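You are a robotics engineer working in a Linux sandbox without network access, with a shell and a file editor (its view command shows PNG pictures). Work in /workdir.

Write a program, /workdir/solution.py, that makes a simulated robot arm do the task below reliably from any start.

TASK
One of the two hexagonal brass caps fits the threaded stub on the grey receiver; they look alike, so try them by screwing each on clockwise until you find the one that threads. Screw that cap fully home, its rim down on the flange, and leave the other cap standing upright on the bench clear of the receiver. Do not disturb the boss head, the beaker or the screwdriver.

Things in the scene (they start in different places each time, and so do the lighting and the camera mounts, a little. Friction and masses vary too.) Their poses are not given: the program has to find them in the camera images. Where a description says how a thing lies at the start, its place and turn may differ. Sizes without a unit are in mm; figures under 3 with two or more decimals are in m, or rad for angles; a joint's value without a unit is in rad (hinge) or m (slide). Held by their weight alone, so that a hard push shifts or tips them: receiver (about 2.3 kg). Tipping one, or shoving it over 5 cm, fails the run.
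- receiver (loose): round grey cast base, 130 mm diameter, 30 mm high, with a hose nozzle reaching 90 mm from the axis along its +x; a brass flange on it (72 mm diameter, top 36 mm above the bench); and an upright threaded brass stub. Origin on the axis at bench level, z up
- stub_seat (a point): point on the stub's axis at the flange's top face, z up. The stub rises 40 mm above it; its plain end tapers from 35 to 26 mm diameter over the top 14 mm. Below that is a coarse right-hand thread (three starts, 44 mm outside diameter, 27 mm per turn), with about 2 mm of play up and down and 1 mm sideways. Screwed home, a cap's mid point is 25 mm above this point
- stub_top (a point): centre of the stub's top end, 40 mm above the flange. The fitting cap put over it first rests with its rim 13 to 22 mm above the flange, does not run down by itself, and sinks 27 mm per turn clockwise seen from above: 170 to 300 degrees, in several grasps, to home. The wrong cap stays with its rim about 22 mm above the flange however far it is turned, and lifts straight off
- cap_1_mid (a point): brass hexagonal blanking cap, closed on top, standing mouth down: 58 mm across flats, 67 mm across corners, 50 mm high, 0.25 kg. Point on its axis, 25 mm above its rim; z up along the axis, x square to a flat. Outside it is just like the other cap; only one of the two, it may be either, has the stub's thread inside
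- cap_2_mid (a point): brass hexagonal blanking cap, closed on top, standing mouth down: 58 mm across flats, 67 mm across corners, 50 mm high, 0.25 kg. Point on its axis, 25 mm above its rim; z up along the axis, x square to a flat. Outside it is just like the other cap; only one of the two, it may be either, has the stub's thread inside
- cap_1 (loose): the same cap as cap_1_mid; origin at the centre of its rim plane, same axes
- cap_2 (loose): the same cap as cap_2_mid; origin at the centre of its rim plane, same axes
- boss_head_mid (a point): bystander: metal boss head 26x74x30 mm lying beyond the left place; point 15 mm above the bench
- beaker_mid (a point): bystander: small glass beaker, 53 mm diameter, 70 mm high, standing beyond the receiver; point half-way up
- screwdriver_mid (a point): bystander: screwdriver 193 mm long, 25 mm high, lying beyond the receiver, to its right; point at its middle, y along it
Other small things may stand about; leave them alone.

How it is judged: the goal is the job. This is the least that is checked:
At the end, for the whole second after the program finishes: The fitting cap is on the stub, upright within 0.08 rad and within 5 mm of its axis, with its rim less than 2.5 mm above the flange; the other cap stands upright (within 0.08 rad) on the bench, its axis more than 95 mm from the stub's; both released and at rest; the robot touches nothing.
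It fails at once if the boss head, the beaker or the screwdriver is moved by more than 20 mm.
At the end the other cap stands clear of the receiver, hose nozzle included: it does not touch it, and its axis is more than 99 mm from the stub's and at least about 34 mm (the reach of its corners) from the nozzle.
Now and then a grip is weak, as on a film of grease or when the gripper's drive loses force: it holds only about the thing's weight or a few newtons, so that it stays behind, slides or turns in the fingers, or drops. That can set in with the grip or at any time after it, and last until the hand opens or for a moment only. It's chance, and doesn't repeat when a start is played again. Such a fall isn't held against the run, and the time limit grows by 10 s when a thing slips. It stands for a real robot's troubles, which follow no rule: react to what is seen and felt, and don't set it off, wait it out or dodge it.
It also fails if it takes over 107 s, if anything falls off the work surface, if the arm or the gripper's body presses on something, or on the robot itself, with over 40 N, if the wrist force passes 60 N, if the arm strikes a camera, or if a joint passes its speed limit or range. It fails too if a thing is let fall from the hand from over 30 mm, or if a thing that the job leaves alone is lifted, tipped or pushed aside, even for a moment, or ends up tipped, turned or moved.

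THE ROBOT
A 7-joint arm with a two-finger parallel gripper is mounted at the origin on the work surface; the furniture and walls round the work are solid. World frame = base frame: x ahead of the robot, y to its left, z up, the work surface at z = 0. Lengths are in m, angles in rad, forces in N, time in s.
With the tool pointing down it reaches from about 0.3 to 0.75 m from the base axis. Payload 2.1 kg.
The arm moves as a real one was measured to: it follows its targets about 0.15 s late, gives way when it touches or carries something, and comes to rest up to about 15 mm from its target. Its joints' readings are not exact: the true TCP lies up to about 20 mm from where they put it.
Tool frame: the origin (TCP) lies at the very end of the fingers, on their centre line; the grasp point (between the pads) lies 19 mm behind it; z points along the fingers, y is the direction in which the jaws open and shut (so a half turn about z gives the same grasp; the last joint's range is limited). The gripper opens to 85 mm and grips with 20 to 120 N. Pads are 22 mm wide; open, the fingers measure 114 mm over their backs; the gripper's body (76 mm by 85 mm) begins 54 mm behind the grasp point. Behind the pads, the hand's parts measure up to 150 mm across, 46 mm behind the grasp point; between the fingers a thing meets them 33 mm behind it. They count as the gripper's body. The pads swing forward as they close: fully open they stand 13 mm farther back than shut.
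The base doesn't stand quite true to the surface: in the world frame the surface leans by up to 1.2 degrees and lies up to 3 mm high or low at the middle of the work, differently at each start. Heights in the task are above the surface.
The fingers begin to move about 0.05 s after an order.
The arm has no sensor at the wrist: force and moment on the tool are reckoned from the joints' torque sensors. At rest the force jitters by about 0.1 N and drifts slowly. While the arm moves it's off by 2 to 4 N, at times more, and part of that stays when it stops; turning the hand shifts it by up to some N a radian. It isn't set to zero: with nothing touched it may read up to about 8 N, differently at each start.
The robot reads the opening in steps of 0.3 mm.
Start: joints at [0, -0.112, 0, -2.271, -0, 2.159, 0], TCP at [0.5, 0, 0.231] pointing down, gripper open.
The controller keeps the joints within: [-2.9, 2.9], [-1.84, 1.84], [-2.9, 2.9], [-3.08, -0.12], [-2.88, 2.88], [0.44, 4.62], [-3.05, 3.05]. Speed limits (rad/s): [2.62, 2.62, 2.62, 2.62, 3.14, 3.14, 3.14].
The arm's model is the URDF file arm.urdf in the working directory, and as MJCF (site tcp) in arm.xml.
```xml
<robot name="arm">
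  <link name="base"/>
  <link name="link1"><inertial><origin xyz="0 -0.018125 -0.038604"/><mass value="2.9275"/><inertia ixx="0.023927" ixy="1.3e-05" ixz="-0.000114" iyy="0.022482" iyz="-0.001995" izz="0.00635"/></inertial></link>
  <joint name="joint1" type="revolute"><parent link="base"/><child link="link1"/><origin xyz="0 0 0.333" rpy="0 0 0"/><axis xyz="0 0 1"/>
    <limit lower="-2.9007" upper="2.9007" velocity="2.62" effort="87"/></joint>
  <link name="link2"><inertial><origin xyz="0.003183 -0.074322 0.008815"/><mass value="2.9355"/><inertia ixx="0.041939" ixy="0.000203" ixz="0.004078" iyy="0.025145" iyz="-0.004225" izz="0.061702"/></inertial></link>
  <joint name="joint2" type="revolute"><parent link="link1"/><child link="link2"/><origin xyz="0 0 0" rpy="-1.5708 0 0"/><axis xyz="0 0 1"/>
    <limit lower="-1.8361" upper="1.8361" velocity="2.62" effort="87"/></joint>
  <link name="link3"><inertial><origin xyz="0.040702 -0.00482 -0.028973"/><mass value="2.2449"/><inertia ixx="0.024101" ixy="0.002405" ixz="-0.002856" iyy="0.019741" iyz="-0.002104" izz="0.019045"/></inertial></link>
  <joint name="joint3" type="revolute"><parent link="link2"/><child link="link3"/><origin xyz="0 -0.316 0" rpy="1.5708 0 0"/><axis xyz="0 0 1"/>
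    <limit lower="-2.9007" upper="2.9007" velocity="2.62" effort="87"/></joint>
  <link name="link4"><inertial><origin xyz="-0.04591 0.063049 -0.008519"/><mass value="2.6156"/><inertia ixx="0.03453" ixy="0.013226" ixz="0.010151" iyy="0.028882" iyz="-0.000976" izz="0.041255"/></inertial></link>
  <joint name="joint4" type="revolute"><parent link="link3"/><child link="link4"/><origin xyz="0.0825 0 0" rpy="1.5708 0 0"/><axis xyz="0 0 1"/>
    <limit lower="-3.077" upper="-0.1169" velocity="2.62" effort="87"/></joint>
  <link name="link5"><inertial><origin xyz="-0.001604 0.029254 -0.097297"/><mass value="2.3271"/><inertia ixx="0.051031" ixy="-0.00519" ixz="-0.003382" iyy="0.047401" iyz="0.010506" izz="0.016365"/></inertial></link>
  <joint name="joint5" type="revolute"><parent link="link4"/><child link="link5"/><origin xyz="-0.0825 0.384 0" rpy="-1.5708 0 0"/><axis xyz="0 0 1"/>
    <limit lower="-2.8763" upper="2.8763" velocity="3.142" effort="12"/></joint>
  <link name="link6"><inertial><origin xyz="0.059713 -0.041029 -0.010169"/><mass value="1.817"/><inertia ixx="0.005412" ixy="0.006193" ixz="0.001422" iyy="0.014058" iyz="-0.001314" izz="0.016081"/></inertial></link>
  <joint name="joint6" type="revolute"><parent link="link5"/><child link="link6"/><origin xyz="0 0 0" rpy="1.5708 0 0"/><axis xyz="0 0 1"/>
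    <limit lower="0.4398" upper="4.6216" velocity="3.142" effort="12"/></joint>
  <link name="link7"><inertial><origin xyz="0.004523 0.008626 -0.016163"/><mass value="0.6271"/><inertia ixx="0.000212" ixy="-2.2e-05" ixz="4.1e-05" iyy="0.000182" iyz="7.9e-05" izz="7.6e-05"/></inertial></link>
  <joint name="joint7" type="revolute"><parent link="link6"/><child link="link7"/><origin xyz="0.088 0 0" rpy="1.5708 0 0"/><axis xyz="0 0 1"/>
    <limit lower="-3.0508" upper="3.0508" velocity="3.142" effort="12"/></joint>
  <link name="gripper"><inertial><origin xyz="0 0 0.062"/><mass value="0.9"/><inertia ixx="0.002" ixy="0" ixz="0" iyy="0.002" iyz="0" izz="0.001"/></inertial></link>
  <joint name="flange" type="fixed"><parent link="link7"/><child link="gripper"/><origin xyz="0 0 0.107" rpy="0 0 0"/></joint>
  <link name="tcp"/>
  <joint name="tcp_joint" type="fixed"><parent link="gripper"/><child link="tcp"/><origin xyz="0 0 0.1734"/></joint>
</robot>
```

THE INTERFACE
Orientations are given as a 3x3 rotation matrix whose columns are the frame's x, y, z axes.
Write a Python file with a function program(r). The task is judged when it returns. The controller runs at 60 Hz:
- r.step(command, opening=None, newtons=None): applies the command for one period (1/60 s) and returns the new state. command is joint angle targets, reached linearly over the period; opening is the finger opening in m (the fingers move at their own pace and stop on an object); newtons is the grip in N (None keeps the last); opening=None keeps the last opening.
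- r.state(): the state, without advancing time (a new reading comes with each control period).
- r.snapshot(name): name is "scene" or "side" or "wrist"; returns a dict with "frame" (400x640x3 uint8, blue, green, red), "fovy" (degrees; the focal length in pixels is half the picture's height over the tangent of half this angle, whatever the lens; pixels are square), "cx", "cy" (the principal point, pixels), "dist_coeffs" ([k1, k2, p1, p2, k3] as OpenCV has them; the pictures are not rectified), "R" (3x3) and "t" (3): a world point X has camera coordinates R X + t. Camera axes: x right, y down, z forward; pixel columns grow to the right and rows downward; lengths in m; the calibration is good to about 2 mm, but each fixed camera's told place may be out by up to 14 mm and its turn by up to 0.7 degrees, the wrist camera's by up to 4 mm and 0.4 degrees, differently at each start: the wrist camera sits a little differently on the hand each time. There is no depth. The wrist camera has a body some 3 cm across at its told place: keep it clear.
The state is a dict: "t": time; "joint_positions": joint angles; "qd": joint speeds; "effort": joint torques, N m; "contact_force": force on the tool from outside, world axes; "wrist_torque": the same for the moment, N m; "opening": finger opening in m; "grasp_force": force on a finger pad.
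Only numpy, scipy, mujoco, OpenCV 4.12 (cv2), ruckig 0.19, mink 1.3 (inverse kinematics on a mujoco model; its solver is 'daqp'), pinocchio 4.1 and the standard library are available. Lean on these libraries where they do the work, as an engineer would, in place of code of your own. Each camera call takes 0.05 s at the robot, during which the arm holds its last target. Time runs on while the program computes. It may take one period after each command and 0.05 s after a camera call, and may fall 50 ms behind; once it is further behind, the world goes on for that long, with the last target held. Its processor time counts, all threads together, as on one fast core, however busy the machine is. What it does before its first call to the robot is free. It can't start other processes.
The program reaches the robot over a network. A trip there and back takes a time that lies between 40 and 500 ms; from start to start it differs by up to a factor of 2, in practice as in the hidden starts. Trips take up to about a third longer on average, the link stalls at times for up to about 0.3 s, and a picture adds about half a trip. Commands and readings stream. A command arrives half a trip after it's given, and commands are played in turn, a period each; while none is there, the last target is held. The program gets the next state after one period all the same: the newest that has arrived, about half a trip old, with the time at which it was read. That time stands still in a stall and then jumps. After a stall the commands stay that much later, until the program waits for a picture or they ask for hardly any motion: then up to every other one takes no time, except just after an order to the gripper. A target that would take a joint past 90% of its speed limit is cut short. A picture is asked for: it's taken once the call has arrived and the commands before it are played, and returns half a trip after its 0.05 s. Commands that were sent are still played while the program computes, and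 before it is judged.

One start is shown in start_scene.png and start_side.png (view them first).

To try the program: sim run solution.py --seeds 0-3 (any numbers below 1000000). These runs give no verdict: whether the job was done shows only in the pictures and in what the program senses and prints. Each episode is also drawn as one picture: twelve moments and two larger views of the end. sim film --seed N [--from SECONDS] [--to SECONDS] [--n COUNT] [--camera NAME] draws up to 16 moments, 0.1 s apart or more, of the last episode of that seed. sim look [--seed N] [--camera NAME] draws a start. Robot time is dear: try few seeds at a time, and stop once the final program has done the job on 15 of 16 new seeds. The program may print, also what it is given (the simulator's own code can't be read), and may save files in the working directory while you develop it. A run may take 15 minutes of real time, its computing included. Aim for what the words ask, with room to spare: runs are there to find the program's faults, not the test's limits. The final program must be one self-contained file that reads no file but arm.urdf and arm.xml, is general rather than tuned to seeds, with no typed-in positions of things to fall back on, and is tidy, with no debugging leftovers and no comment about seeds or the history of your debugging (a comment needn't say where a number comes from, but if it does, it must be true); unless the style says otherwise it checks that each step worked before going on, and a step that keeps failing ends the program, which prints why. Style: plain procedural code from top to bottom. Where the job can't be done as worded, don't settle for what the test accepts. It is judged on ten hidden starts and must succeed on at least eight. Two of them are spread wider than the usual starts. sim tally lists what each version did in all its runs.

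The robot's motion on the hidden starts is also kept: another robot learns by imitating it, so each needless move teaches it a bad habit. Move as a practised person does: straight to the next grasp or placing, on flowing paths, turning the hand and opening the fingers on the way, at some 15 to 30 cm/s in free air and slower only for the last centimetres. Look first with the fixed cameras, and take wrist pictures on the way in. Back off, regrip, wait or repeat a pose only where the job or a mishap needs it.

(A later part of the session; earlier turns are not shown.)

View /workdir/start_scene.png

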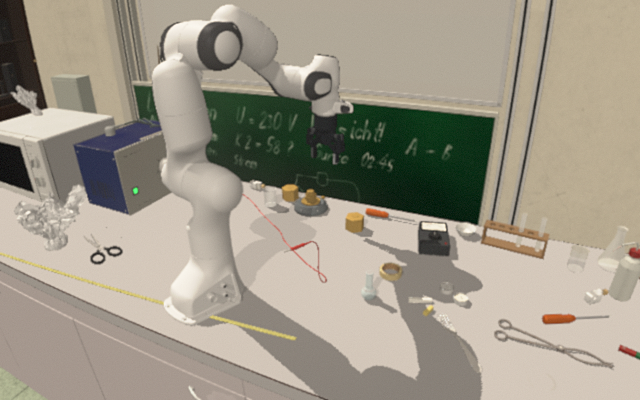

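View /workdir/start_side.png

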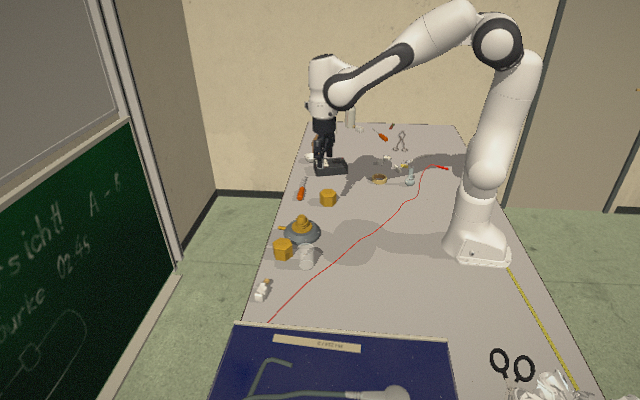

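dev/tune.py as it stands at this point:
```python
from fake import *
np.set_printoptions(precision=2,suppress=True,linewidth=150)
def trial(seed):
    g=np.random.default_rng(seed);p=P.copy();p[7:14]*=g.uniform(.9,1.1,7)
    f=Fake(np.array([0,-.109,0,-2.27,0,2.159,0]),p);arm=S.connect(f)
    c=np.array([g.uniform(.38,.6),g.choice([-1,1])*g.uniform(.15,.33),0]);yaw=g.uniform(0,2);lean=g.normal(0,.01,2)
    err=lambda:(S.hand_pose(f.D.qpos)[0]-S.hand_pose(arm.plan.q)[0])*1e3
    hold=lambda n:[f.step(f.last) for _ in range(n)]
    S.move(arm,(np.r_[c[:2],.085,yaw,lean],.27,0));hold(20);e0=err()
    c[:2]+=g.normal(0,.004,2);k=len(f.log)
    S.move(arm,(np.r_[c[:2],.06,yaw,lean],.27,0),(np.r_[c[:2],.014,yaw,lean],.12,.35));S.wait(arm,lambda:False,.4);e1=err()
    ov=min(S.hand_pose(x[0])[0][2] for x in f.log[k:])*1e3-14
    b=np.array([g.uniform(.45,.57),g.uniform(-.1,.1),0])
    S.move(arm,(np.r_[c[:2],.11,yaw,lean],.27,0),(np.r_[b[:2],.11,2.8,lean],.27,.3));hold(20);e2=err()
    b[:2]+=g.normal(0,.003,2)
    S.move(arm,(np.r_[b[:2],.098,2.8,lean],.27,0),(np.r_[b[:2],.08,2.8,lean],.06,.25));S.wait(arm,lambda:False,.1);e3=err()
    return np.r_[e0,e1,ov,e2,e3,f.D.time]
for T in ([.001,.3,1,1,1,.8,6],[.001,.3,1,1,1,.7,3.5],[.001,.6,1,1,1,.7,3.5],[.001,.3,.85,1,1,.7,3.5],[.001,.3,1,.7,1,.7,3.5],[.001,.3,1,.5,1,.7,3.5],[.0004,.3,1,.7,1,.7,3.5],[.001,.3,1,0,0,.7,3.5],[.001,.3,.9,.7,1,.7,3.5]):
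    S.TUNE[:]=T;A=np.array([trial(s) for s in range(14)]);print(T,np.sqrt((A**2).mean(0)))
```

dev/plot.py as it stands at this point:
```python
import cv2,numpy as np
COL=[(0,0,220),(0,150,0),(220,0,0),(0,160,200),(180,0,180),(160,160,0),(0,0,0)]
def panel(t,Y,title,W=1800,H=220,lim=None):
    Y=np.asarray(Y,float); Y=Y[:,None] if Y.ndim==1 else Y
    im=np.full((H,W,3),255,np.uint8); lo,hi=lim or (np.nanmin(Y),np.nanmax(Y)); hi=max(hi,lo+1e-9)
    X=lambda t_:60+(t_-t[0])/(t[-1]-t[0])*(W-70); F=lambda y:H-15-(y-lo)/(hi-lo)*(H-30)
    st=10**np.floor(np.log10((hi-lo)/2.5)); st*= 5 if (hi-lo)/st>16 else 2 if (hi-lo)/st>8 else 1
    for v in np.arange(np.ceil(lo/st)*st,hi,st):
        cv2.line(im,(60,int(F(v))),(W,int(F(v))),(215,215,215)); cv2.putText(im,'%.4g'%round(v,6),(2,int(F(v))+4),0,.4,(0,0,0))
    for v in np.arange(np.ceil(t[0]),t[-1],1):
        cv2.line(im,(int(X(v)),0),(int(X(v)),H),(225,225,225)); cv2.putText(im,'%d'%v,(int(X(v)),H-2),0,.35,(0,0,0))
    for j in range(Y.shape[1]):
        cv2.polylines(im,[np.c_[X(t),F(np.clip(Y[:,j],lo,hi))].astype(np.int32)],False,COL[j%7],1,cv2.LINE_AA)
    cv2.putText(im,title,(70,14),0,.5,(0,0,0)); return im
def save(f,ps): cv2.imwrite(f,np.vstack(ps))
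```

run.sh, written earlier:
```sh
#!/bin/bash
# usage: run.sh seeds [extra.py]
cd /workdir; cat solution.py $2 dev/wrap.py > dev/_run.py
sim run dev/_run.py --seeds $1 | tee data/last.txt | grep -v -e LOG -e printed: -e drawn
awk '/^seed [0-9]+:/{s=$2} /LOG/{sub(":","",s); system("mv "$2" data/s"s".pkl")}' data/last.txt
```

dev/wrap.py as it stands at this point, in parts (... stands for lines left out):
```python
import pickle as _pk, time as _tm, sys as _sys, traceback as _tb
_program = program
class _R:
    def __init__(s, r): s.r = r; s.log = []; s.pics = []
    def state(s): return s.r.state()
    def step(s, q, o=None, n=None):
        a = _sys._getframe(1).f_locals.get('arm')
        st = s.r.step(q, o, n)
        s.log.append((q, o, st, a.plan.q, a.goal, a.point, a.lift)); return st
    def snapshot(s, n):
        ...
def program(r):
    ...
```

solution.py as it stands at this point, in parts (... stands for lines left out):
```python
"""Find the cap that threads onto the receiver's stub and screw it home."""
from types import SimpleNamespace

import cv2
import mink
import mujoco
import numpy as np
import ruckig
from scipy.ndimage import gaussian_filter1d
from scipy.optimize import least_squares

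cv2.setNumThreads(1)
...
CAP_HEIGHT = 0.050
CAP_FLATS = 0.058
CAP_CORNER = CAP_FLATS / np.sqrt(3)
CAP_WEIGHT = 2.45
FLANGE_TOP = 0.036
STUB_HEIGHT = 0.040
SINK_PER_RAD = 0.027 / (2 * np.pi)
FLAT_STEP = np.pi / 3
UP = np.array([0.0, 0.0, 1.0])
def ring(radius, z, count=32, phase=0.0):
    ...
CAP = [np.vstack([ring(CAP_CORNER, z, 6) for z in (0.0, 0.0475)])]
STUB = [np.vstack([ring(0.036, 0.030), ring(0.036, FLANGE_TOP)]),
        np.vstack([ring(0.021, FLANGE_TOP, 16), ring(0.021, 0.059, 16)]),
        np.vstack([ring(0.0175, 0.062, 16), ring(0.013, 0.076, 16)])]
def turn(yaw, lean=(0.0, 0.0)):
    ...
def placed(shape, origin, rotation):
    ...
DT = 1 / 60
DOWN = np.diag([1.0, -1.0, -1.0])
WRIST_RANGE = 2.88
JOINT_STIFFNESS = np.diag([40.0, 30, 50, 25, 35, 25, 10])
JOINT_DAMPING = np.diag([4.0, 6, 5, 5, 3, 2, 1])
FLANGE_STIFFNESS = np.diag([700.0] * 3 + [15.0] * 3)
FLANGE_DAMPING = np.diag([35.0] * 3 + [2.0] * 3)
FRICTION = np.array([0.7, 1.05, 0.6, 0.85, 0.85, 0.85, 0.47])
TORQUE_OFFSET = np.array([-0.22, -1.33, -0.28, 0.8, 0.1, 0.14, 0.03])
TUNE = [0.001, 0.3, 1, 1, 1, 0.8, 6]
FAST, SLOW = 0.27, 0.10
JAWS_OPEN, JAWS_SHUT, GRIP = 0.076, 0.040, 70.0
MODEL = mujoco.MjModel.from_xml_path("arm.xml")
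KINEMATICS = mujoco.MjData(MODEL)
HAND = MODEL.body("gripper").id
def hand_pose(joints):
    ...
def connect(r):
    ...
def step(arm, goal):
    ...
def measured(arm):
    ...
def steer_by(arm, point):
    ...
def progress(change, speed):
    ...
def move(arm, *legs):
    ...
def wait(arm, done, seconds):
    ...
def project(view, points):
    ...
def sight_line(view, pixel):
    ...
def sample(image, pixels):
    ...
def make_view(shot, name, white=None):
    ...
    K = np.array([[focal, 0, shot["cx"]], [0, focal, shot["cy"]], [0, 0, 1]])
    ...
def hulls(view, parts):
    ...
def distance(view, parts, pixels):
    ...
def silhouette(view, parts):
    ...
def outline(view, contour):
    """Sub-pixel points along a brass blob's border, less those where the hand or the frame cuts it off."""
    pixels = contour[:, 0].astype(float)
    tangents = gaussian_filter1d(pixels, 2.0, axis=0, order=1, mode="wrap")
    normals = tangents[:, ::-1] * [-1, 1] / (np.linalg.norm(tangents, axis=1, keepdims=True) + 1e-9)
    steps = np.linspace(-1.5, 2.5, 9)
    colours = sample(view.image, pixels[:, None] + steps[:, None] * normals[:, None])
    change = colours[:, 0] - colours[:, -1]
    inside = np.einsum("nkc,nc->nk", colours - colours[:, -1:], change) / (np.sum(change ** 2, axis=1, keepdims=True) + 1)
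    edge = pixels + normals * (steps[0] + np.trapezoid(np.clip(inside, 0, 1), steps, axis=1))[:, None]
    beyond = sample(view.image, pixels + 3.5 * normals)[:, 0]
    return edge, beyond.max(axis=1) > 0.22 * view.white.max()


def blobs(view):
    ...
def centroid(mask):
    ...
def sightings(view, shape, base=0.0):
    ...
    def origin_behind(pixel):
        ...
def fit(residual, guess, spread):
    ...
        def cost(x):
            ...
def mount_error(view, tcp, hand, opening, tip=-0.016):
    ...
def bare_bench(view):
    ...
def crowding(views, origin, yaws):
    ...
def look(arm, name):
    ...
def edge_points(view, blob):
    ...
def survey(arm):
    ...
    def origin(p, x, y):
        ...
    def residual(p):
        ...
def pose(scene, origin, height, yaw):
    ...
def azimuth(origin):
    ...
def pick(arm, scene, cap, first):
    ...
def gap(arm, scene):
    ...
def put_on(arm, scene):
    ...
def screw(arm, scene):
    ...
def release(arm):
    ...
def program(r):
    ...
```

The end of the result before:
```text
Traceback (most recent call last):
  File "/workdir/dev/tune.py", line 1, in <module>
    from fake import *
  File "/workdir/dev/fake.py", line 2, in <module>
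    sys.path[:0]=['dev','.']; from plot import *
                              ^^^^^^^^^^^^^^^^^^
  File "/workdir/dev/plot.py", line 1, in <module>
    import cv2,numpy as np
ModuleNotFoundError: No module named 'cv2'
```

```bash
cd /workdir; rm dev/arm.xml; python3 dev/tune.py
```

```text
[0.001, 0.3, 1, 1, 1, 0.8, 6] [0.17 0.23 0.27 0.25 0.22 0.18 0.16 0.32 0.29 0.15 0.36 0.35 0.26 6.41]
[0.001, 0.3, 1, 1, 1, 0.7, 3.5] [0.17 0.25 0.22 0.26 0.23 0.18 0.18 0.34 0.3  0.16 0.33 0.32 0.21 7.12]
[0.001, 0.6, 1, 1, 1, 0.7, 3.5] [0.17 0.25 0.23 0.27 0.25 0.18 0.18 0.33 0.32 0.16 0.35 0.32 0.2  7.12]
[0.001, 0.3, 0.85, 1, 1, 0.7, 3.5] [0.73 0.82 0.61 1.   0.6  0.6  0.56 0.39 0.49 0.35 0.73 0.54 0.58 7.12]
[0.001, 0.3, 1, 0.7, 1, 0.7, 3.5] [0.26 0.35 0.22 0.31 0.28 0.3  0.47 0.4  0.24 0.17 0.54 0.39 0.3  7.12]
[0.001, 0.3, 1, 0.5, 1, 0.7, 3.5] [0.43 0.57 0.4  0.41 0.37 0.48 0.76 0.46 0.38 0.23 0.69 0.45 0.37 7.12]
[0.0004, 0.3, 1, 0.7, 1, 0.7, 3.5] [0.25 0.32 0.22 0.31 0.27 0.29 0.47 0.4  0.24 0.17 0.55 0.25 0.3  7.12]
[0.001, 0.3, 1, 0, 0, 0.7, 3.5] [1.4  2.11 2.14 1.69 1.37 2.26 3.62 0.88 1.32 0.68 1.08 0.73 2.26 7.12]
[0.001, 0.3, 0.9, 0.7, 1, 0.7, 3.5] [0.47 0.41 0.25 0.53 0.32 0.19 0.19 0.42 0.31 0.26 0.82 0.51 0.56 7.12]
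```

```bash
cd /workdir; cat > dev/helix.py <<'E'
import pickle,sys,numpy as np,cv2
sys.path[:0]=['dev','.']; from plot import *
import solution as S
ps=[]
for seed in sys.argv[1:]:
    log,pics=pickle.load(open('data/s%s.pkl'%seed,'rb'))
    push=np.array([l[6]<0 for l in log]+[False]);e=np.where(np.diff(np.r_[0,push].astype(int)))[0]
    for a,b in zip(e[::2],e[1::2]):
        L=log[a:b+14];q=np.array([l[2]['joint_positions'] for l in L]);z=np.array([S.hand_pose(x)[0][2] for x in q])*1e3;T=np.array([l[2]['wrist_torque'][2] for l in L]);F=np.array([l[2]['contact_force'][2] for l in L])
        ang=np.degrees(q[:,6]-q[0,6])/10
        if ang[-1]<3: continue
        ps.append(panel(np.r_[ang,35],np.c_[z-z.min(),(T-T[0])*20,F][list(range(len(z)))+[-1]],'seed %s z, 20*Tz, Fz vs angle/10'%seed,H=250,W=900,lim=(-5,24)))
while len(ps)%2: ps.append(ps[0]*0)
cv2.imwrite('data/m.png',np.vstack([np.hstack(ps[i:i+2]) for i in range(0,len(ps),2)]))
E
python3 dev/helix.py 0 1
```

View /workdir/data/m.png

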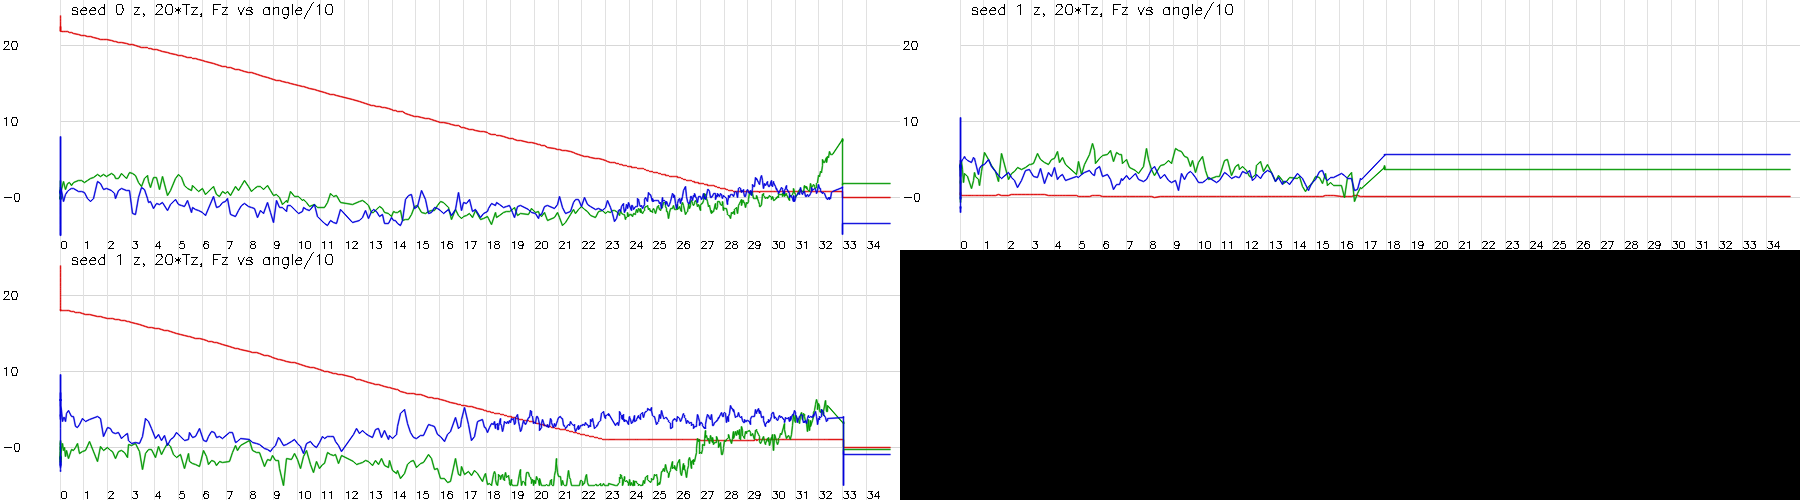

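```bash
cd /workdir; cat > solution.py <<'E'
"""Find the cap that threads onto the receiver's stub and screw it home.

The caps and the receiver are found by fitting their silhouettes to the brass in the pictures. The hand winds
back while it carries a cap to the stub, so that one grasp is enough for the whole thread. Whether a cap
fits, and when it is home, is told from how its height changes while it is turned under a light push.
"""
from types import SimpleNamespace

import cv2
import mink
import mujoco
import numpy as np
import ruckig
from scipy.ndimage import gaussian_filter1d
from scipy.optimize import least_squares

cv2.setNumThreads(1)

# ------------------------------------------------------------------------------------------------ the parts

CAP_CORNER = 0.058 / np.sqrt(3)
CAP_WEIGHT = 2.45
FLAT_STEP = np.pi / 3
FLANGE_TOP = 0.036
STUB_TOP = 0.076
SINK_PER_RAD = 0.027 / (2 * np.pi)
UP = np.array([0.0, 0.0, 1.0])


def ring(radius, z, count=32):
    angles = np.arange(count) * 2 * np.pi / count
    return np.c_[radius * np.cos(angles), radius * np.sin(angles), np.full(count, z)]


# Shapes are lists of convex parts. A cap's x axis points to a corner; STUB is the receiver's brass.
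CAP = [np.vstack([ring(CAP_CORNER, 0.0, 6), ring(CAP_CORNER, 0.0475, 6)])]
STUB = [np.vstack([ring(0.036, 0.030), ring(0.036, FLANGE_TOP)]),
        np.vstack([ring(0.021, FLANGE_TOP, 16), ring(0.021, 0.059, 16)]),
        np.vstack([ring(0.0175, 0.062, 16), ring(0.013, STUB_TOP, 16)])]


def turn(yaw, lean=(0.0, 0.0)):
    """Rotation by `yaw` about z, then by the horizontal rotation vector `lean`."""
    c, s = np.cos(yaw), np.sin(yaw)
    return cv2.Rodrigues(np.array([lean[0], lean[1], 0.0]))[0] @ np.array([[c, -s, 0], [s, c, 0], [0, 0, 1]])


def placed(shape, origin, rotation):
    return [part @ rotation.T + origin for part in shape]


def apart(a, b):
    """Horizontal distance."""
    return np.hypot(a[0] - b[0], a[1] - b[1])


# ------------------------------------------------------------------------------------------------ moving

DT = 1 / 60
DOWN = np.diag([1.0, -1.0, -1.0])
WRIST_RANGE = 2.88
FAST = 0.28
JAWS_OPEN, JAWS_SHUT, GRIP = 0.076, 0.040, 70.0

# The arm's spring, damping and friction, and the mean error of its joint readings, fitted to trial moves.
JOINT_STIFFNESS = np.diag([40.0, 30, 50, 25, 35, 25, 10])
JOINT_DAMPING = np.diag([4.0, 6, 5, 5, 3, 2, 1])
HAND_STIFFNESS = np.diag([700.0] * 3 + [15.0] * 3)
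HAND_DAMPING = np.diag([35.0] * 3 + [2.0] * 3)
FRICTION = np.array([0.7, 1.05, 0.6, 0.85, 0.85, 0.85, 0.47])
TORQUE_OFFSET = np.array([-0.22, -1.33, -0.28, 0.8, 0.1, 0.14, 0.03])
READING_ERROR = np.array([0.0, -0.008, 0.0, 0.0, -0.021, 0.016, 0.0])

MODEL = mujoco.MjModel.from_xml_path("arm.xml")
KINEMATICS = mujoco.MjData(MODEL)
HAND = MODEL.body("gripper").id


def hand_pose(joints):
    KINEMATICS.qpos[:] = joints
    mujoco.mj_kinematics(MODEL, KINEMATICS)
    return KINEMATICS.site_xpos[0].copy(), KINEMATICS.site_xmat[0].reshape(3, 3).copy()


def hand_now(arm):
    return hand_pose(arm.state["joint_positions"] - READING_ERROR)


def connect(r):
    """The arm's record. A goal is (x, y, z, yaw, lean x, lean y) of `point`, a point fixed in the tool frame."""
    state = r.state()
    joints = state["joint_positions"] - READING_ERROR
    tcp, hand = hand_pose(joints)
    yaw = np.arctan2(hand[1, 0], hand[0, 0])
    lean = cv2.Rodrigues(hand @ DOWN @ turn(-yaw))[0][:2, 0]
    elbow = mink.PostureTask(MODEL, cost=[0, 0, 0.3, 0, 0, 0, 0])
    elbow.set_target(joints)
    return SimpleNamespace(
        r=r, state=state, plan=mink.Configuration(MODEL, joints), tasks=[mink.FrameTask("tcp", "site", 1.0, 1.0), elbow],
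        goal=np.r_[tcp, yaw, lean], point=np.zeros(3), speeds=np.zeros(7), sliding=np.zeros(7), torque=np.zeros(7),
        opening=None, holding=False, mount=np.zeros(3), white={})


def step(arm, goal):
    """One control period. The target leads the plan by the stretch that the arm's springs need to follow it."""
    joints = arm.plan.q
    hand = turn(goal[3], goal[4:]) @ DOWN
    arm.tasks[0].set_target(mink.SE3.from_rotation_and_translation(mink.SO3.from_matrix(hand), goal[:3] - hand @ arm.point))
    arm.plan.integrate_inplace(mink.solve_ik(arm.plan, arm.tasks, 1.0, "daqp", 1e-6), 1.0)
    speeds = (arm.plan.q - joints) / DT
    jacobian, inertial = np.zeros((6, 7)), np.zeros(7)
    mujoco.mj_jacBody(MODEL, arm.plan.data, jacobian[:3], jacobian[3:], HAND)
    mujoco.mj_crb(MODEL, arm.plan.data)
    mujoco.mj_mulM(MODEL, arm.plan.data, inertial, np.clip((speeds - arm.speeds) / DT, -6, 6))
    arm.sliding = np.clip(arm.sliding + speeds * DT / 0.001, -1, 1)
    arm.torque += 0.3 * (TORQUE_OFFSET + FRICTION * arm.sliding + arm.holding * CAP_WEIGHT * jacobian[2] - arm.torque)
    drag = (JOINT_DAMPING + jacobian.T @ HAND_DAMPING @ jacobian) @ (speeds + arm.speeds) / 2
    lead = np.linalg.solve(JOINT_STIFFNESS + jacobian.T @ HAND_STIFFNESS @ jacobian, arm.torque + drag + inertial)
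    target = np.clip(joints + lead + READING_ERROR, MODEL.jnt_range[:, 0] + 0.04, MODEL.jnt_range[:, 1] - 0.04)
    arm.goal, arm.speeds = goal.copy(), speeds
    arm.state = arm.r.step(target, arm.opening, GRIP)


def measured(arm):
    """Position and yaw of the steered point, from the newest joint readings."""
    tcp, hand = hand_now(arm)
    yaw = np.arctan2(hand[1, 0], hand[0, 0])
    return np.r_[tcp + hand @ arm.point, arm.goal[3] + (yaw - arm.goal[3] + np.pi) % (2 * np.pi) - np.pi]


def steer_by(arm, point):
    """From now on, goals are for this point of the tool frame."""
    arm.goal[:3] += turn(arm.goal[3], arm.goal[4:]) @ DOWN @ (point - arm.point)
    arm.point = np.array(point)


def progress(change, speed):
    """The share of a straight leg that is covered after each period."""
    length = max(np.linalg.norm(change[:3]), speed * abs(change[3]) / 1.9, speed * np.linalg.norm(change[4:]) / 0.8, 1e-5)
    request, leg = ruckig.InputParameter(1), ruckig.Trajectory(1)
    request.target_position, request.max_velocity = [length], [speed]
    request.max_acceleration, request.max_jerk = [0.8], [5.0]
    ruckig.Ruckig(1).calculate(request, leg)
    return np.array([leg.at_time(t)[0][0] / length for t in np.arange(DT, leg.duration + 2 * DT, DT)])


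def move(arm, legs, until=lambda: False):
    """Flow through legs of (goal, speed, overlap), each setting off `overlap` seconds before the one before
    it ends. Brakes along the path as soon as `until()` holds."""
    path = arm.goal[None].copy()
    for goal, speed, overlap in legs:
        change = goal - path[-1]
        shares = progress(change, speed)
        start = max(len(path) - min(int(overlap / DT), len(shares)), 1)
        path = np.pad(path, ((0, start + len(shares) - len(path)), (0, 0)), mode="edge")
        path[start:] += shares[:, None] * change
    at, pace = 0.0, 1.0
    while at < len(path) - 1 and pace > 0:
        if pace < 1 or until():
            pace = max(pace - DT / (0.08 + 0.15 * np.abs(arm.speeds).max()), 0.0)
        at = min(at + pace, len(path) - 1)
        before = min(int(at), len(path) - 2)
        step(arm, path[before] + (at - before) * (path[before + 1] - path[before]))


def wait(arm, done, seconds):
    for _ in range(int(seconds / DT)):
        if done():
            break
        step(arm, arm.goal)
    return done()


def gripped(arm):
    """Whether the jaws press firmly on two flats of a cap."""
    return 0.055 < arm.state["opening"] < 0.060 and arm.state["grasp_force"] > 0.4 * GRIP


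def dropped(arm):
    return arm.state["opening"] < 0.053


def at_rest(arm):
    joints = arm.state["joint_positions"]
    return np.linalg.norm(hand_pose(joints + arm.state["qd"] * DT)[0] - hand_pose(joints)[0]) < 0.007 * DT


# ------------------------------------------------------------------------------------------------ seeing

def project(view, points):
    local = (points - view.eye) @ view.R.T
    return view.focal * local[..., :2] / np.maximum(local[..., 2:], 1e-3) + view.centre


def sight_line(view, pixel):
    ray = view.R.T @ np.append((pixel - view.centre) / view.focal, 1.0)
    return ray / np.linalg.norm(ray)


def sample(image, pixels):
    grid = np.float32(pixels).reshape(len(pixels), -1, 2)
    return cv2.remap(image, grid, None, cv2.INTER_LINEAR)


def look(arm, name):
    """Take a picture, straighten it and mark its brass, judging colours against the bench's."""
    shot = arm.r.snapshot(name)
    arm.state = arm.r.state()
    focal = len(shot["frame"]) / 2 / np.tan(np.radians(shot["fovy"]) / 2)
    K = np.array([[focal, 0, shot["cx"]], [0, focal, shot["cy"]], [0, 0, 1]])
    image = np.float32(cv2.undistort(shot["frame"], K, shot["dist_coeffs"]))
    view = SimpleNamespace(image=image, focal=focal, centre=K[:2, 2], R=shot["R"], eye=-shot["R"].T @ shot["t"])
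    if name == "wrist":
        told_tcp, told_hand = hand_pose(arm.state["joint_positions"])
        view.tcp, view.hand = hand_now(arm)
        change = view.hand @ told_hand.T
        view.eye = view.tcp + change @ (view.eye - told_tcp) + view.hand @ arm.mount
        view.R = view.R @ change.T
    if name not in arm.white:
        colours = sample(image, project(view, np.mgrid[0.3:0.55:12j, -0.3:0.3:20j, 0:0:1j].reshape(3, -1).T))[:, 0]
        arm.white[name] = np.median(colours[colours[:, 1] >= np.median(colours[:, 1])], axis=0)
    view.white = arm.white[name]
    blue, green, red = cv2.split(cv2.log(cv2.GaussianBlur(image, (3, 3), 0.6) + 4) - np.log(view.white + 4))
    view.warmth, view.redness = red - blue, red - green
    brass = (view.warmth > 0.23) & (view.redness < 0.33 * view.warmth + 0.06) & (view.redness > -0.06) & (image[..., 2] > 42)
    view.brass = cv2.morphologyEx(np.uint8(brass), cv2.MORPH_OPEN, np.ones((3, 3), np.uint8))
    contours = cv2.findContours(view.brass, cv2.RETR_EXTERNAL, cv2.CHAIN_APPROX_NONE)[0]
    view.blobs = [contour for contour in contours if cv2.contourArea(contour) > 60]
    return view


def mount_error(view, opening):
    """How far the wrist camera sits from its told place (tool frame), from where it sees the open fingertips."""
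    light = cv2.GaussianBlur(cv2.log(view.image[..., 1] + 20), (0, 0), 0.8)
    across, down = (np.clip(cv2.Sobel(light, cv2.CV_32F, *order, scale=1 / 8), -0.4, 0.4) for order in ((1, 0), (0, 1)))
    shifts = np.mgrid[-12:12:73j, -12:12:73j].reshape(2, -1).T
    tips, seen = [], []
    for side in (1, -1):
        tip = np.array([0.0, side * opening / 2, -0.016])
        inner = tip + np.linspace([-0.006, 0, 0], [0.007, 0, 0], 9)
        front = tip + np.linspace([-0.0092, side * 0.001, 0], [-0.0092, side * 0.006, 0], 6)
        inner, front = (shifts[:, None] + project(view, edge @ view.hand.T + view.tcp) for edge in (inner, front))
        score = side * sample(across, inner).mean(axis=1) - sample(down, front).mean(axis=1)
        tips.append(view.hand @ tip + view.tcp)
        seen.append(project(view, tips[-1]) + shifts[np.argmax(score)])
    found = least_squares(lambda e: (project(view, np.array(tips) - view.hand @ e) - seen).ravel(), np.zeros(3), x_scale=1e-3)
    return found.x if np.abs(found.x).max() < 0.006 and np.abs(found.fun).max() < 1.5 else np.zeros(3)


def hulls(view, parts):
    outlines = [project(view, part) for part in parts]
    return [pixels[cv2.convexHull(np.float32(pixels), returnPoints=False)[:, 0]] for pixels in outlines]


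def silhouette(view, parts):
    mask = np.zeros_like(view.brass)
    for hull in hulls(view, parts):
        cv2.fillConvexPoly(mask, np.int32(np.round(hull * 16)), 1, shift=4)
    return mask


def distance(view, parts, pixels):
    """Signed distance, positive outside, from pixels to the silhouette of convex parts."""
    nearest = np.full(len(pixels), np.inf)
    for hull in hulls(view, parts):
        edges = np.roll(hull, -1, axis=0) - hull
        normals = edges[:, ::-1] * [1, -1] / np.linalg.norm(edges, axis=1, keepdims=True)
        nearest = np.minimum(nearest, (pixels @ normals.T - np.sum(hull * normals, axis=1)).max(axis=1))
    return nearest


def border(view, blob):
    """Sub-pixel points along a blob's border, less those where the black hand or the frame cuts it off."""
    pixels = blob[:, 0].astype(float)
    tangents = gaussian_filter1d(pixels, 2.0, axis=0, order=1, mode="wrap")
    normals = tangents[:, ::-1] * [-1, 1] / (np.linalg.norm(tangents, axis=1, keepdims=True) + 1e-9)
    steps = np.linspace(-1.5, 2.5, 9)
    colours = sample(view.image, pixels[:, None] + steps[:, None] * normals[:, None])
    colours = colours - colours[:, -1:]
    inside = np.einsum("nkc,nc->nk", colours, colours[:, 0]) / (np.sum(colours[:, 0] ** 2, axis=1, keepdims=True) + 1)
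    points = pixels + normals * (steps[0] + np.trapezoid(np.clip(inside, 0, 1), steps, axis=1))[:, None]
    beyond = sample(view.image, pixels + 3.5 * normals)[:, 0]
    return points[beyond.max(axis=1) > 0.22 * view.white.max()]


def blob_at(view, point):
    """The brass blob in which a point of the world is seen, if any."""
    pixel = tuple(project(view, point))
    return next((blob for blob in view.blobs if cv2.pointPolygonTest(blob, pixel, True) > -4), None)


def centroid(region):
    moments = cv2.moments(region)
    return np.array([moments["m10"], moments["m01"]]) / max(moments["m00"], 1)


def sightings(view, shape, level=0.0):
    """For each brass blob within reach: where `shape` would stand to make it, and how well the two overlap."""
    middle = np.vstack(shape).mean(axis=0)

    def origin_behind(pixel):
        ray = sight_line(view, pixel)
        return view.eye + ray * (level + middle[2] - view.eye[2]) / min(ray[2], -0.01) - middle

    found = []
    for blob in view.blobs:
        centre = centroid(blob)
        origin = origin_behind(centre)
        if origin[0] < 0.15 or not 0.25 < np.hypot(*origin[:2]) < 0.8:
            continue
        x, y, w, h = cv2.boundingRect(blob)
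        box = np.s_[max(y - h, 0):y + 2 * h, max(x - w, 0):x + 2 * w]
        seen = cv2.drawContours(np.zeros_like(view.brass), [blob], 0, 1, -1)[box] & view.brass[box]
        origin = origin_behind(centre + centroid(seen) - centroid(silhouette(view, placed(shape, origin, np.eye(3)))[box]))
        overlaps = []
        for yaw in np.arange(4 if shape is CAP else 1) * FLAT_STEP / 4:
            model = silhouette(view, placed(shape, origin, turn(yaw)))[box]
            overlaps.append((np.count_nonzero(model & seen) / np.count_nonzero(model | seen), yaw))
        match, yaw = max(overlaps)
        found.append(SimpleNamespace(view=view, blob=blob, ray=sight_line(view, centre), shape=shape,
                                     origin=origin, middle=origin + middle, yaw=yaw, match=match))
    return found


def fit(misfit, guess, spread):
    """Robust least squares on pixel misfits, drawn to the guess by a prior of the given spread.
    Returns the parameters and the share of the points that they explain."""
    guess, spread = np.array(guess, float), np.array(spread, float)
    x = np.zeros(len(guess))
    for scale in (3.0, 0.5):
        def cost(x):
            e = misfit(guess + x * spread) / scale
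            return np.r_[scale * np.sign(e) * np.sqrt(np.log1p(e * e)), x]
        x = least_squares(cost, x, method="lm", xtol=1e-3, ftol=1e-3, max_nfev=120).x
    errors = misfit(guess + x * spread)
    return guess + x * spread, np.count_nonzero(np.abs(errors) < 1.2) / max(len(errors), 30)


def bare_bench(view):
    """Mask of the bench in a wrist picture: its large, smooth, colourless patches, lit or shaded."""
    square = np.ones((3, 3), np.uint8)
    light = cv2.GaussianBlur(cv2.log(view.image[..., 1] + 20), (0, 0), 0.7)
    plain = cv2.morphologyEx(light, cv2.MORPH_GRADIENT, square) < 0.028
    plain &= (np.abs(view.warmth) < 0.17) & (np.abs(view.redness) < 0.09) & (view.image[..., 1] > 0.3 * view.white[1])
    _, labels, stats, _ = cv2.connectedComponentsWithStats(cv2.erode(np.uint8(plain), square), connectivity=4)
    large = stats[:, cv2.CC_STAT_AREA] > (0.05 * view.focal / view.eye[2]) ** 2
    large[0] = False
    return cv2.dilate(np.float32(large[labels]), square, iterations=3)


def crowding(scene, origin, yaws):
    """For each yaw of the hand over `origin`, the share of the room for the fingers not seen to be free."""
    spots = np.array([[x, side * y, 0] for side in (1, -1) for y in np.linspace(0.042, 0.082, 6) for x in np.linspace(-0.02, 0.02, 5)])
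    ground = np.vstack([spots @ turn(yaw).T + origin for yaw in yaws])
    free = np.max([[worth * sample(bench, project(view, ground + z * UP))[:, 0] for z, worth in ((0.002, 1), (0.02, 1), (0.045, 0.6))]
                   for view, bench in scene.benches], axis=(0, 1))
    return 1 - free.reshape(len(yaws), -1).mean(axis=1)


def survey(arm):
    """Find the receiver, the two caps and the lie of the bench in the three cameras' pictures."""
    views = [look(arm, name) for name in ("scene", "side", "wrist")]
    wrist = views[-1]
    arm.mount = mount_error(wrist, arm.state["opening"])
    wrist.eye = wrist.eye + wrist.hand @ arm.mount

    # Each thing is the one that most cameras agree on; its place comes from the nearest of them.
    pool = [max(pair, key=lambda s: s.match) for view in views for pair in zip(sightings(view, CAP), sightings(view, STUB))]
    pool = [s for s in pool if s.match > 0.7]
    things = []
    for shape in (STUB, CAP, CAP):
        alike = [s for s in pool if s.shape is shape]
        if not alike:
            raise RuntimeError("the receiver and two caps are not all in sight")
        groups = [[t for t in alike if t is s or t.view is not s.view and np.linalg.norm(np.cross(s.middle - t.view.eye, t.ray)) < 0.05]
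                  for s in alike]
        group = max(groups, key=lambda g: sum(t.match - 0.6 for t in g))
        pool = [s for s in pool if all(s is not t for t in group)]
        things.append(group[-1])

    # Those in full view of the wrist camera are fitted together, standing on one plane.
    clear = [t for t in things if t.view is wrist and t.match > 0.8]
    borders = [border(wrist, t.blob)[::2] for t in clear]

    def on_plane(p, place):
        return np.r_[place[:2], p[0] + p[1] * place[1] - p[2] * (place[0] - wrist.tcp[0])]

    def misfit(p):
        return np.concatenate([[]] + [distance(wrist, placed(t.shape, on_plane(p, place), turn(place[2], p[1:3])), points)
                                      for t, points, place in zip(clear, borders, p[3:].reshape(-1, 3))])

    p, _ = fit(misfit, np.r_[0, 0, 0, np.ravel([[*t.origin[:2], t.yaw] for t in clear])], [0.01, 0.015, 0.015] + [0.02, 0.02, 0.3] * len(clear))
    for t, place in zip(clear, p[3:].reshape(-1, 3)):
        t.origin, t.yaw = place[:2], place[2]
    base, *origins = [on_plane(p, t.origin) for t in things]
    caps = [SimpleNamespace(origin=origin, yaw=t.yaw, seated=False, stand=None) for origin, t in zip(origins, things[1:])]
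    caps.sort(key=lambda cap: apart(cap.origin, base))
    print("survey", p[:3], base, origins, arm.mount)#DBG
    return SimpleNamespace(base=base, lean=p[1:3], up=turn(0, p[1:3])[:, 2], caps=caps, benches=[(wrist, bare_bench(wrist))])


def height(scene, point):
    """Height above the bench."""
    return (point[:3] - scene.base) @ scene.up


def locate(arm, scene, cap):
    """Take a wrist picture and find the cap in it, upright on the bench or on the stub, trying the places
    nearest to where it is expected first. Returns whether it was found."""
    view = look(arm, "wrist")
    other = next(c for c in scene.caps if c is not cap)
    guesses = [(s.origin, s.yaw, s.blob, []) for s in sightings(view, CAP, scene.base[2])
               if s.match > 0.45 and apart(s.origin, other.origin) > 0.04 and apart(s.origin, scene.base) > 0.07]
    blob = blob_at(view, scene.base + 0.06 * scene.up)
    if blob is not None and not other.seated:
        guesses += [(scene.base + (FLANGE_TOP + gap) * scene.up, cap.yaw + extra, blob, STUB) for gap in (0.0, 0.02) for extra in (0, 0.5)]
    for origin, yaw, blob, under in sorted(guesses, key=lambda g: np.linalg.norm(g[0] - cap.origin)):
        points = border(view, blob)[::2]

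        def misfit(p):
            parts = placed(CAP, p[:3], turn(p[3], scene.lean)) + placed(under, np.r_[p[4:6], scene.base[2]], turn(0, scene.lean))
            return distance(view, parts, points)

        p, share = fit(misfit, np.r_[origin, yaw, scene.base[:2]], [0.02, 0.02, 0.015, 0.4, 0.003, 0.003])
        gap = height(scene, p) - FLANGE_TOP
        seated = bool(under) and apart(p, p[4:6]) < 0.005 and -0.005 < gap < 0.027
        print("locate", (p[:3] - cap.origin) * 1e3, "h %.1f gap %.1f off %.1f share %.2f" % (height(scene, p) * 1e3, gap * 1e3, apart(p, p[4:6]) * 1e3, share), arm.state["t"])#DBG
        if share > 0.7 and (seated or abs(height(scene, p)) < 0.012):
            cap.origin, cap.yaw, cap.seated = p[:3], p[3], seated
            if seated:
                scene.base[:2] = p[4:6]
            else:
                scene.benches[1:] = [(view, bare_bench(view))]
            return True
    return False


def line_up(arm, scene):
    """Take a wrist picture of the held cap over the stub, and measure both. Returns the cap's tilt in the
    fingers, or None if the picture does not show what it should."""
    view = look(arm, "wrist")
    blob = blob_at(view, view.tcp + view.hand @ (arm.point - 0.035 * UP))
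    flange = blob_at(view, scene.base + FLANGE_TOP * scene.up - 0.028 * view.hand[:, 0])
    if blob is None or flange is None or dropped(arm):
        return None
    points = np.vstack([border(view, b)[::2] for b in view.blobs if b is blob or b is flange])

    def misfit(p):
        parts = placed(CAP, view.tcp + view.hand @ p[:3], view.hand @ DOWN @ turn(0, (0, p[3]))) + placed(STUB, p[4:], turn(0, scene.lean))
        return distance(view, parts, points)

    for slid in (0.0, 0.015):
        p, share = fit(misfit, np.r_[arm.point + slid * UP, 0, scene.base], [0.004, 0.001, 0.006, 0.02, 0.006, 0.006, 0.001])
        print("line_up", arm.point * 1e3, p[:4] * 1e3, (p[4:] - scene.base) * 1e3, "share %.2f" % share, arm.state["t"])#DBG
        if share > 0.7:
            steer_by(arm, p[:3])
            scene.base = p[4:]
            return p[3]
    return None


# ------------------------------------------------------------------------------------------------ the job

HOVER = 0.088         # TCP above the rim of a cap about to be grasped
GRASP = 0.014         # TCP above the rim of a grasped cap
CARRY = 0.098         # rim of a carried cap above the bench
PRESS = 0.008         # how far the goal is held below a cap that is being turned
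TRIES = 4


def pose(scene, origin, above, yaw):
    return np.r_[origin + above * scene.up, yaw, scene.lean]


def rise(arm, scene, level):
    """A leg straight up, to at least this height above the bench."""
    return arm.goal + np.r_[max(level - height(scene, arm.goal), 0) * scene.up, 0, 0, 0], FAST, 0


def bearing(point):
    return np.arctan2(point[1], point[0])


def wound_back(scene):
    """The yaw over the stub from which the wrist can turn farthest clockwise."""
    return bearing(scene.base) + WRIST_RANGE


def jaw_yaw(arm, scene, cap, keep=False):
    """A yaw that puts the jaws on two flats, with room for the fingers and little turning. With `keep`,
    the present one unless another is much better."""
    yaws = cap.yaw % FLAT_STEP + FLAT_STEP * np.arange(-5, 5)
    yaws = yaws[np.abs(yaws - bearing(cap.origin)) < WRIST_RANGE]
    if cap.seated:
        still_to_turn = (height(scene, cap.origin) - FLANGE_TOP) / SINK_PER_RAD + 0.6
        cost = np.maximum(bearing(cap.origin) - WRIST_RANGE + still_to_turn - yaws, 0)
    else:
        cost = crowding(scene, cap.origin, yaws)
    if keep or cap.seated:
        return yaws[np.argmin(cost + 0.2 * np.abs(yaws - arm.goal[3]))]
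    return yaws[np.argmin(cost + 0.015 * ((yaws - arm.goal[3]) ** 2 + (yaws - wound_back(scene)) ** 2))]


def pick(arm, scene, cap):
    """Go to a cap, look at it on the way in and grip it. Returns whether the grip is good."""
    arm.opening = JAWS_OPEN
    for _ in range(TRIES):
        above = pose(scene, cap.origin, HOVER, jaw_yaw(arm, scene, cap))
        move(arm, [rise(arm, scene, height(scene, above)), (above, FAST, 0.45)])
        if not locate(arm, scene, cap):
            return False
        if apart(cap.origin, above) < 0.02:
            break
    else:
        return False
    cap.yaw = jaw_yaw(arm, scene, cap, keep=True)
    cap.stand = cap.stand or SimpleNamespace(origin=cap.origin, yaw=cap.yaw, seated=False)
    move(arm, [(pose(scene, cap.origin, 0.062, cap.yaw), FAST, 0), (pose(scene, cap.origin, GRASP, cap.yaw), 0.13, 0.4)])
    arm.opening = JAWS_SHUT
    if not wait(arm, lambda: gripped(arm), 1.2):
        return False
    tcp, hand = hand_now(arm)
    steer_by(arm, hand.T @ (cap.origin - tcp) * [1, 0, 1])
    arm.holding = True
    print("grasp", arm.point * 1e3, arm.state["opening"], arm.state["t"])#DBG
    return True


def release(arm):
    """Open the jaws, and stop pressing down meanwhile."""
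    pressed = np.clip(measured(arm)[2] - arm.goal[2], 0, 0.03) if arm.holding and not dropped(arm) else 0.0
    arm.opening, arm.holding = JAWS_OPEN, False
    steer_by(arm, np.zeros(3))
    move(arm, [(arm.goal + np.r_[pressed * UP, 0, 0, 0], FAST, 0)])
    if not wait(arm, lambda: arm.state["opening"] > 0.066, 2.0):
        raise RuntimeError("the jaws do not open")


def lower(arm, legs, spot, ceiling):
    """Follow legs that end by lowering the cap at `spot`, until it comes to rest on something there, below
    the level `ceiling`. Returns whether it did so and is still in the jaws."""
    def landed():
        now = measured(arm)
        return now[2] < ceiling and apart(now, spot) < 0.02 and at_rest(arm)

    move(arm, legs, until=lambda: landed() or dropped(arm))
    wait(arm, lambda: landed() or dropped(arm), 1.0)
    return landed() and not dropped(arm)


def put_on(arm, scene, cap):
    """Carry the held cap to the stub and lower it over it. Returns whether it sits there, held straight."""
    for _ in range(2):
        above = pose(scene, scene.base, CARRY, wound_back(scene))
        move(arm, [rise(arm, scene, CARRY), (above, FAST, 0.45)], until=lambda: dropped(arm))
        cap.origin = measured(arm)[:3]
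        tilt = None if dropped(arm) else line_up(arm, scene)
        if tilt is None:
            break
        yaw = cap.yaw = arm.goal[3]
        legs = [(pose(scene, scene.base, STUB_TOP + 0.008, yaw), FAST, 0),
                (pose(scene, scene.base, FLANGE_TOP + 0.026, yaw), 0.06, 0.3),
                (pose(scene, scene.base, FLANGE_TOP + 0.013 - PRESS, yaw), 0.025, 0.16)]
        landed = lower(arm, legs, scene.base, scene.base[2] + STUB_TOP + 0.01)
        cap.origin = measured(arm)[:3]
        cap.seated = landed and height(scene, cap.origin) < FLANGE_TOP + 0.027
        print("rest %.1f" % (1e3 * (height(scene, cap.origin) - FLANGE_TOP)), (measured(arm)[:3] - arm.goal[:3]) * 1e3, arm.state["t"])#DBG
        if cap.seated or dropped(arm):
            return cap.seated and abs(tilt) < 0.06
    if not dropped(arm):
        put_down(arm, scene, cap)
    return False


def screw(arm, scene, cap):
    """Turn the held cap clockwise under a light push. Returns "wrong" if it does not sink, "down" if it has
    stopped sinking, and "regrip" if the grip or the wrist's range gives out first."""
    start = measured(arm)
    first_gap = height(scene, start) - FLANGE_TOP
    yaw, level, rate, verdict = arm.goal[3], height(scene, arm.goal), 0.0, None
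    turns, gaps = [0.0], [first_gap]
    while verdict is None or rate > 0:
        now = measured(arm)
        turned, gap = start[3] - now[3], height(scene, now) - FLANGE_TOP
        if turned > turns[-1]:
            turns.append(turned)
            gaps.append(gap)
        threading = first_gap - gap > 0.0025 or gap < 0.017
        stalled = turned > 0.25 and np.interp(turned - 0.25, turns, gaps) - gap < 0.0003
        if not gripped(arm) or gap < -0.005 or now[3] - yaw > 1.5:
            verdict = verdict or "regrip"
        elif threading and stalled:
            verdict = verdict or "down"
        elif not threading and turned > 1.6:
            verdict = verdict or "wrong"
        elif yaw - rate ** 2 / 10 < bearing(scene.base) - WRIST_RANGE:
            verdict = verdict or "regrip"
        still_to_turn = gap / SINK_PER_RAD - (now[3] - yaw)
        wanted = 0.0 if verdict else np.clip(2.5 * still_to_turn, 0.5, 1.6)
        rate = max(rate + np.clip(wanted - rate, -5 * DT, 5 * DT), 0.0)
        yaw -= rate * DT
        # The goal follows the cap down, but no faster than the thread could take it.
        lowest = first_gap - (start[3] - yaw) * SINK_PER_RAD
        level += np.clip(0.3 * (FLANGE_TOP + max(gap, lowest) - PRESS - level), -0.012 * DT, 0)
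        step(arm, pose(scene, scene.base, level, yaw))
    cap.origin, cap.yaw = measured(arm)[:3], yaw
    print("screw", verdict, "gap %.1f turned %.0f" % (gap * 1e3, np.degrees(start[3] - yaw)), arm.state["t"])#DBG
    return verdict


def put_down(arm, scene, cap):
    """Carry the held cap back to where it first stood. Returns whether it is felt to stand on the bench."""
    spot, yaw = cap.stand.origin, jaw_yaw(arm, scene, cap.stand)
    legs = [rise(arm, scene, CARRY + 0.005), (pose(scene, spot, CARRY, yaw), FAST, 0.38),
            (pose(scene, spot, 0.006, yaw), FAST, 0.45), (pose(scene, spot, -PRESS, yaw), 0.025, 0.22)]
    landed = lower(arm, legs, spot, spot[2] + 0.045)
    cap.origin, cap.yaw, cap.seated = measured(arm)[:3], arm.goal[3], False
    print("down", (cap.origin - spot) * 1e3, (measured(arm)[:3] - arm.goal[:3]) * 1e3, arm.state["t"])#DBG
    return landed and abs(cap.origin[2] - spot[2]) < 0.004


def let_go_and_look(arm, scene, cap):
    """Open the jaws, lift the hand clear and see where the cap is, with the fixed cameras if need be."""
    release(arm)
    move(arm, [rise(arm, scene, HOVER + (height(scene, cap.origin) if cap.seated else 0.01))])
    if locate(arm, scene, cap):
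        return
    raise RuntimeError("a cap is lost or has fallen over")


def try_cap(arm, scene, cap):
    """Screw a cap home and let go of it (True), or find that it does not thread and keep hold of it (False)."""
    for _ in range(TRIES + 1):
        verdict = None
        if pick(arm, scene, cap) and (cap.seated or put_on(arm, scene, cap)):
            verdict = screw(arm, scene, cap)
        if verdict == "wrong":
            return False
        let_go_and_look(arm, scene, cap)
        if verdict == "down" and cap.seated and height(scene, cap.origin) < FLANGE_TOP + 0.003:
            return True
        print("The cap is not home yet: taking a fresh grip.")
    raise RuntimeError("a cap could not be put on the stub and turned")


def put_away(arm, scene, cap):
    """Stand the held cap on the bench, clear of the receiver."""
    for _ in range(TRIES):
        if (arm.holding or pick(arm, scene, cap)) and put_down(arm, scene, cap):
            release(arm)
            return
        let_go_and_look(arm, scene, cap)
        if not cap.seated and (apart(cap.origin, cap.stand.origin) < 0.008 or apart(cap.origin, scene.base) > 0.135):
            return
        print("The wrong cap is not clear of the receiver yet: taking a fresh grip.")
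    raise RuntimeError("the wrong cap could not be put back on the bench")


def program(r):
    np.set_printoptions(precision=4, suppress=True)#DBG
    arm = connect(r)
    try:
        scene = survey(arm)
        for cap in 2 * scene.caps:
            if try_cap(arm, scene, cap):
                print("The fitting cap is screwed home.")
                return
            print("This cap does not thread: putting it back.")
            put_away(arm, scene, cap)
        raise RuntimeError("neither cap threads onto the stub")
    except RuntimeError as reason:
        print(f"Stopped: {reason}.")
E
sed -i 's/a.point, a.lift))/a.point, -1.0*(_sys._getframe(2).f_code.co_name=="screw")))/' dev/wrap.py
time dev/run.sh 2-5
```

```text
seed 2: ran (14.69 s, 0.11 s of it while the program computed)
  peaks (forces smoothed over 0.04 s; joint_speed as a share of its limit): {'wrist_N': 15.25, 'joint_speed': 0.53}
    survey [-0.0003  0.0166  0.003 ] [ 0.5676  0.0052 -0.0004] [array([0.4483, 0.2641, 0.0043]), array([ 0.4168, -0.1378, -0.0023])] [-0.0027  0.0012 -0.0007]
    locate [ 1.476  -1.4756  1.3469] h 1.4 gap -34.6 off 207.7 share 1.00 2.5417
    grasp [-0.4117 -0.     14.7455] 0.057057000000000004 3.8083
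    line_up [-0.4117 -0.     14.7455] [-0.3856  0.0835 14.791  -3.8009] [-3.1927  0.2481  0.4913] share 0.98 6.425
    rest 22.6 [0.8765 0.2811 9.4158] 7.7083
    screw down gap 2.1 turned 316 11.7
    locate [-0.4926  0.0594 -0.3195] h 37.8 gap 1.8 off 2.1 share 0.99 13.3
    The fitting cap is screwed home.
seed 3: ran (27.52 s, 0.17 s of it while the program computed)
  peaks (forces smoothed over 0.04 s; joint_speed as a share of its limit): {'wrist_N': 12.92, 'joint_speed': 0.73}
    survey [-0.0007  0.0015 -0.0184] [0.5497 0.0001 0.0003] [array([0.5386, 0.2596, 0.0005]), array([ 0.3776, -0.2283, -0.0032])] [0.0006 0.0006 0.0013]
    locate [-3.1601  1.6142  0.5709] h 0.6 gap -35.4 off 261.5 share 1.00 2.8167
    grasp [-1.4467 -0.     14.9364] 0.057057000000000004 4.1
    line_up [-1.4467 -0.     14.9364] [ -0.6692   0.0925  18.4214 -19.5541] [-1.4658  1.4541 -0.2147] share 1.00 6.4917
    rest 22.3 [-0.2239  0.357   9.9659] 7.7917
    screw wrong gap 21.9 turned 136 9.6083
    This cap does not thread: putting it back.
    down [0.3035 1.1616 1.0262] [0.1566 1.1493 9.0248] 12.425
    locate [ 0.8775 -1.8162 -1.3118] h -1.1 gap -37.1 off 287.2 share 1.00 16.0083
    grasp [ 0.2601  0.     14.1331] 0.057057000000000004 17.3167
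    line_up [ 0.2601  0.     14.1331] [-0.3041 -0.0879 14.0857  1.5689] [-0.0608 -0.0912 -0.1427] share 1.00 19.6583
    rest 15.5 [-0.5103 -0.3604  9.4223] 21.2417
    screw down gap 0.7 turned 216 24.525
    locate [-0.3454 -0.3804 -0.087 ] h 36.6 gap 0.6 off 1.0 share 0.82 26.075
    The fitting cap is screwed home.
seed 4: ran (30.15 s, 0.17 s of it while the program computed)
  peaks (forces smoothed over 0.04 s; joint_speed as a share of its limit): {'wrist_N': 13.0, 'joint_speed': 0.67}
    survey [ 0.0056 -0.0091  0.0028] [0.4761 0.1005 0.0047] [array([0.5314, 0.2447, 0.0032]), array([ 0.5245, -0.1626,  0.007 ])] [ 0.0008  0.0006 -0.0035]
    locate [-2.324  -0.0313  1.6441] h 1.6 gap -34.4 off 153.6 share 1.00 2.525
    grasp [-1.026   0.     13.9881] 0.057330000000000006 3.725
    locate [  1.9162  -2.0211 -72.5501] h 1.7 gap -34.3 off 153.9 share 1.00 5.7417
    The cap is not home yet: taking a fresh grip.
    locate [-0.3034 -0.156   0.039 ] h 1.7 gap -34.3 off 153.7 share 1.00 6.65
    grasp [-1.3686  0.     14.0271] 0.057330000000000006 7.85
    line_up [-1.3686  0.     14.0271] [-1.6023  0.173  14.4827 -0.4581] [-1.7639  0.6865  0.1674] share 0.99 10.2583
    rest 22.8 [ 0.0084 -0.1276  7.1263] 11.4583
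    screw wrong gap 22.6 turned 131 13.225
    This cap does not thread: putting it back.
    down [ 1.428   1.754  -0.0488] [1.4508 1.827  7.9508] 15.625
    locate [ 0.1962 -0.3911 -0.4924] h -0.7 gap -36.7 off 269.0 share 1.00 18.6833
    grasp [-0.1809 -0.     14.2388] 0.057057000000000004 19.9083
    line_up [-0.1809 -0.     14.2388] [-0.4009 -0.3329 14.5004  1.3436] [-0.132  -0.0365  0.1508] share 0.99 22.1917
    rest 19.3 [0.1522 0.3252 7.8389] 23.5167
    screw down gap 1.1 turned 262 27.1917
    locate [-0.7139 -0.0915  0.1352] h 37.2 gap 1.2 off 1.2 share 0.83 28.725
    The fitting cap is screwed home.
seed 5: ran (13.87 s, 0.16 s of it while the program computed)
  peaks (forces smoothed over 0.04 s; joint_speed as a share of its limit): {'wrist_N': 10.56, 'joint_speed': 0.7}
    survey [ 0.0002  0.0166 -0.0063] [ 0.4579 -0.0279 -0.0005] [array([0.5325, 0.2606, 0.0048]), array([ 0.5221, -0.2182, -0.0032])] [ 0.0032  0.0015 -0.0021]
    locate [ 1.2165 -0.1779  1.2009] h 1.2 gap -34.8 off 201.4 share 1.00 2.6333
    grasp [-0.1517  0.     13.8093] 0.057057000000000004 3.8917
    line_up [-0.1517  0.     13.8093] [-0.3321 -0.2836 14.3193  5.5201] [-1.4456  0.2683  0.3769] share 0.98 5.875
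    rest 18.3 [ 0.4177 -0.0939  7.2737] 7.2417
    screw down gap 1.0 turned 254 10.8917
    locate [-0.594  -0.2477  0.4056] h 37.4 gap 1.4 off 1.2 share 0.83 12.4583
    The fitting cap is screwed home.
4 run

real	2m38.711s
user	0m0.099s
sys	0m0.132s
```

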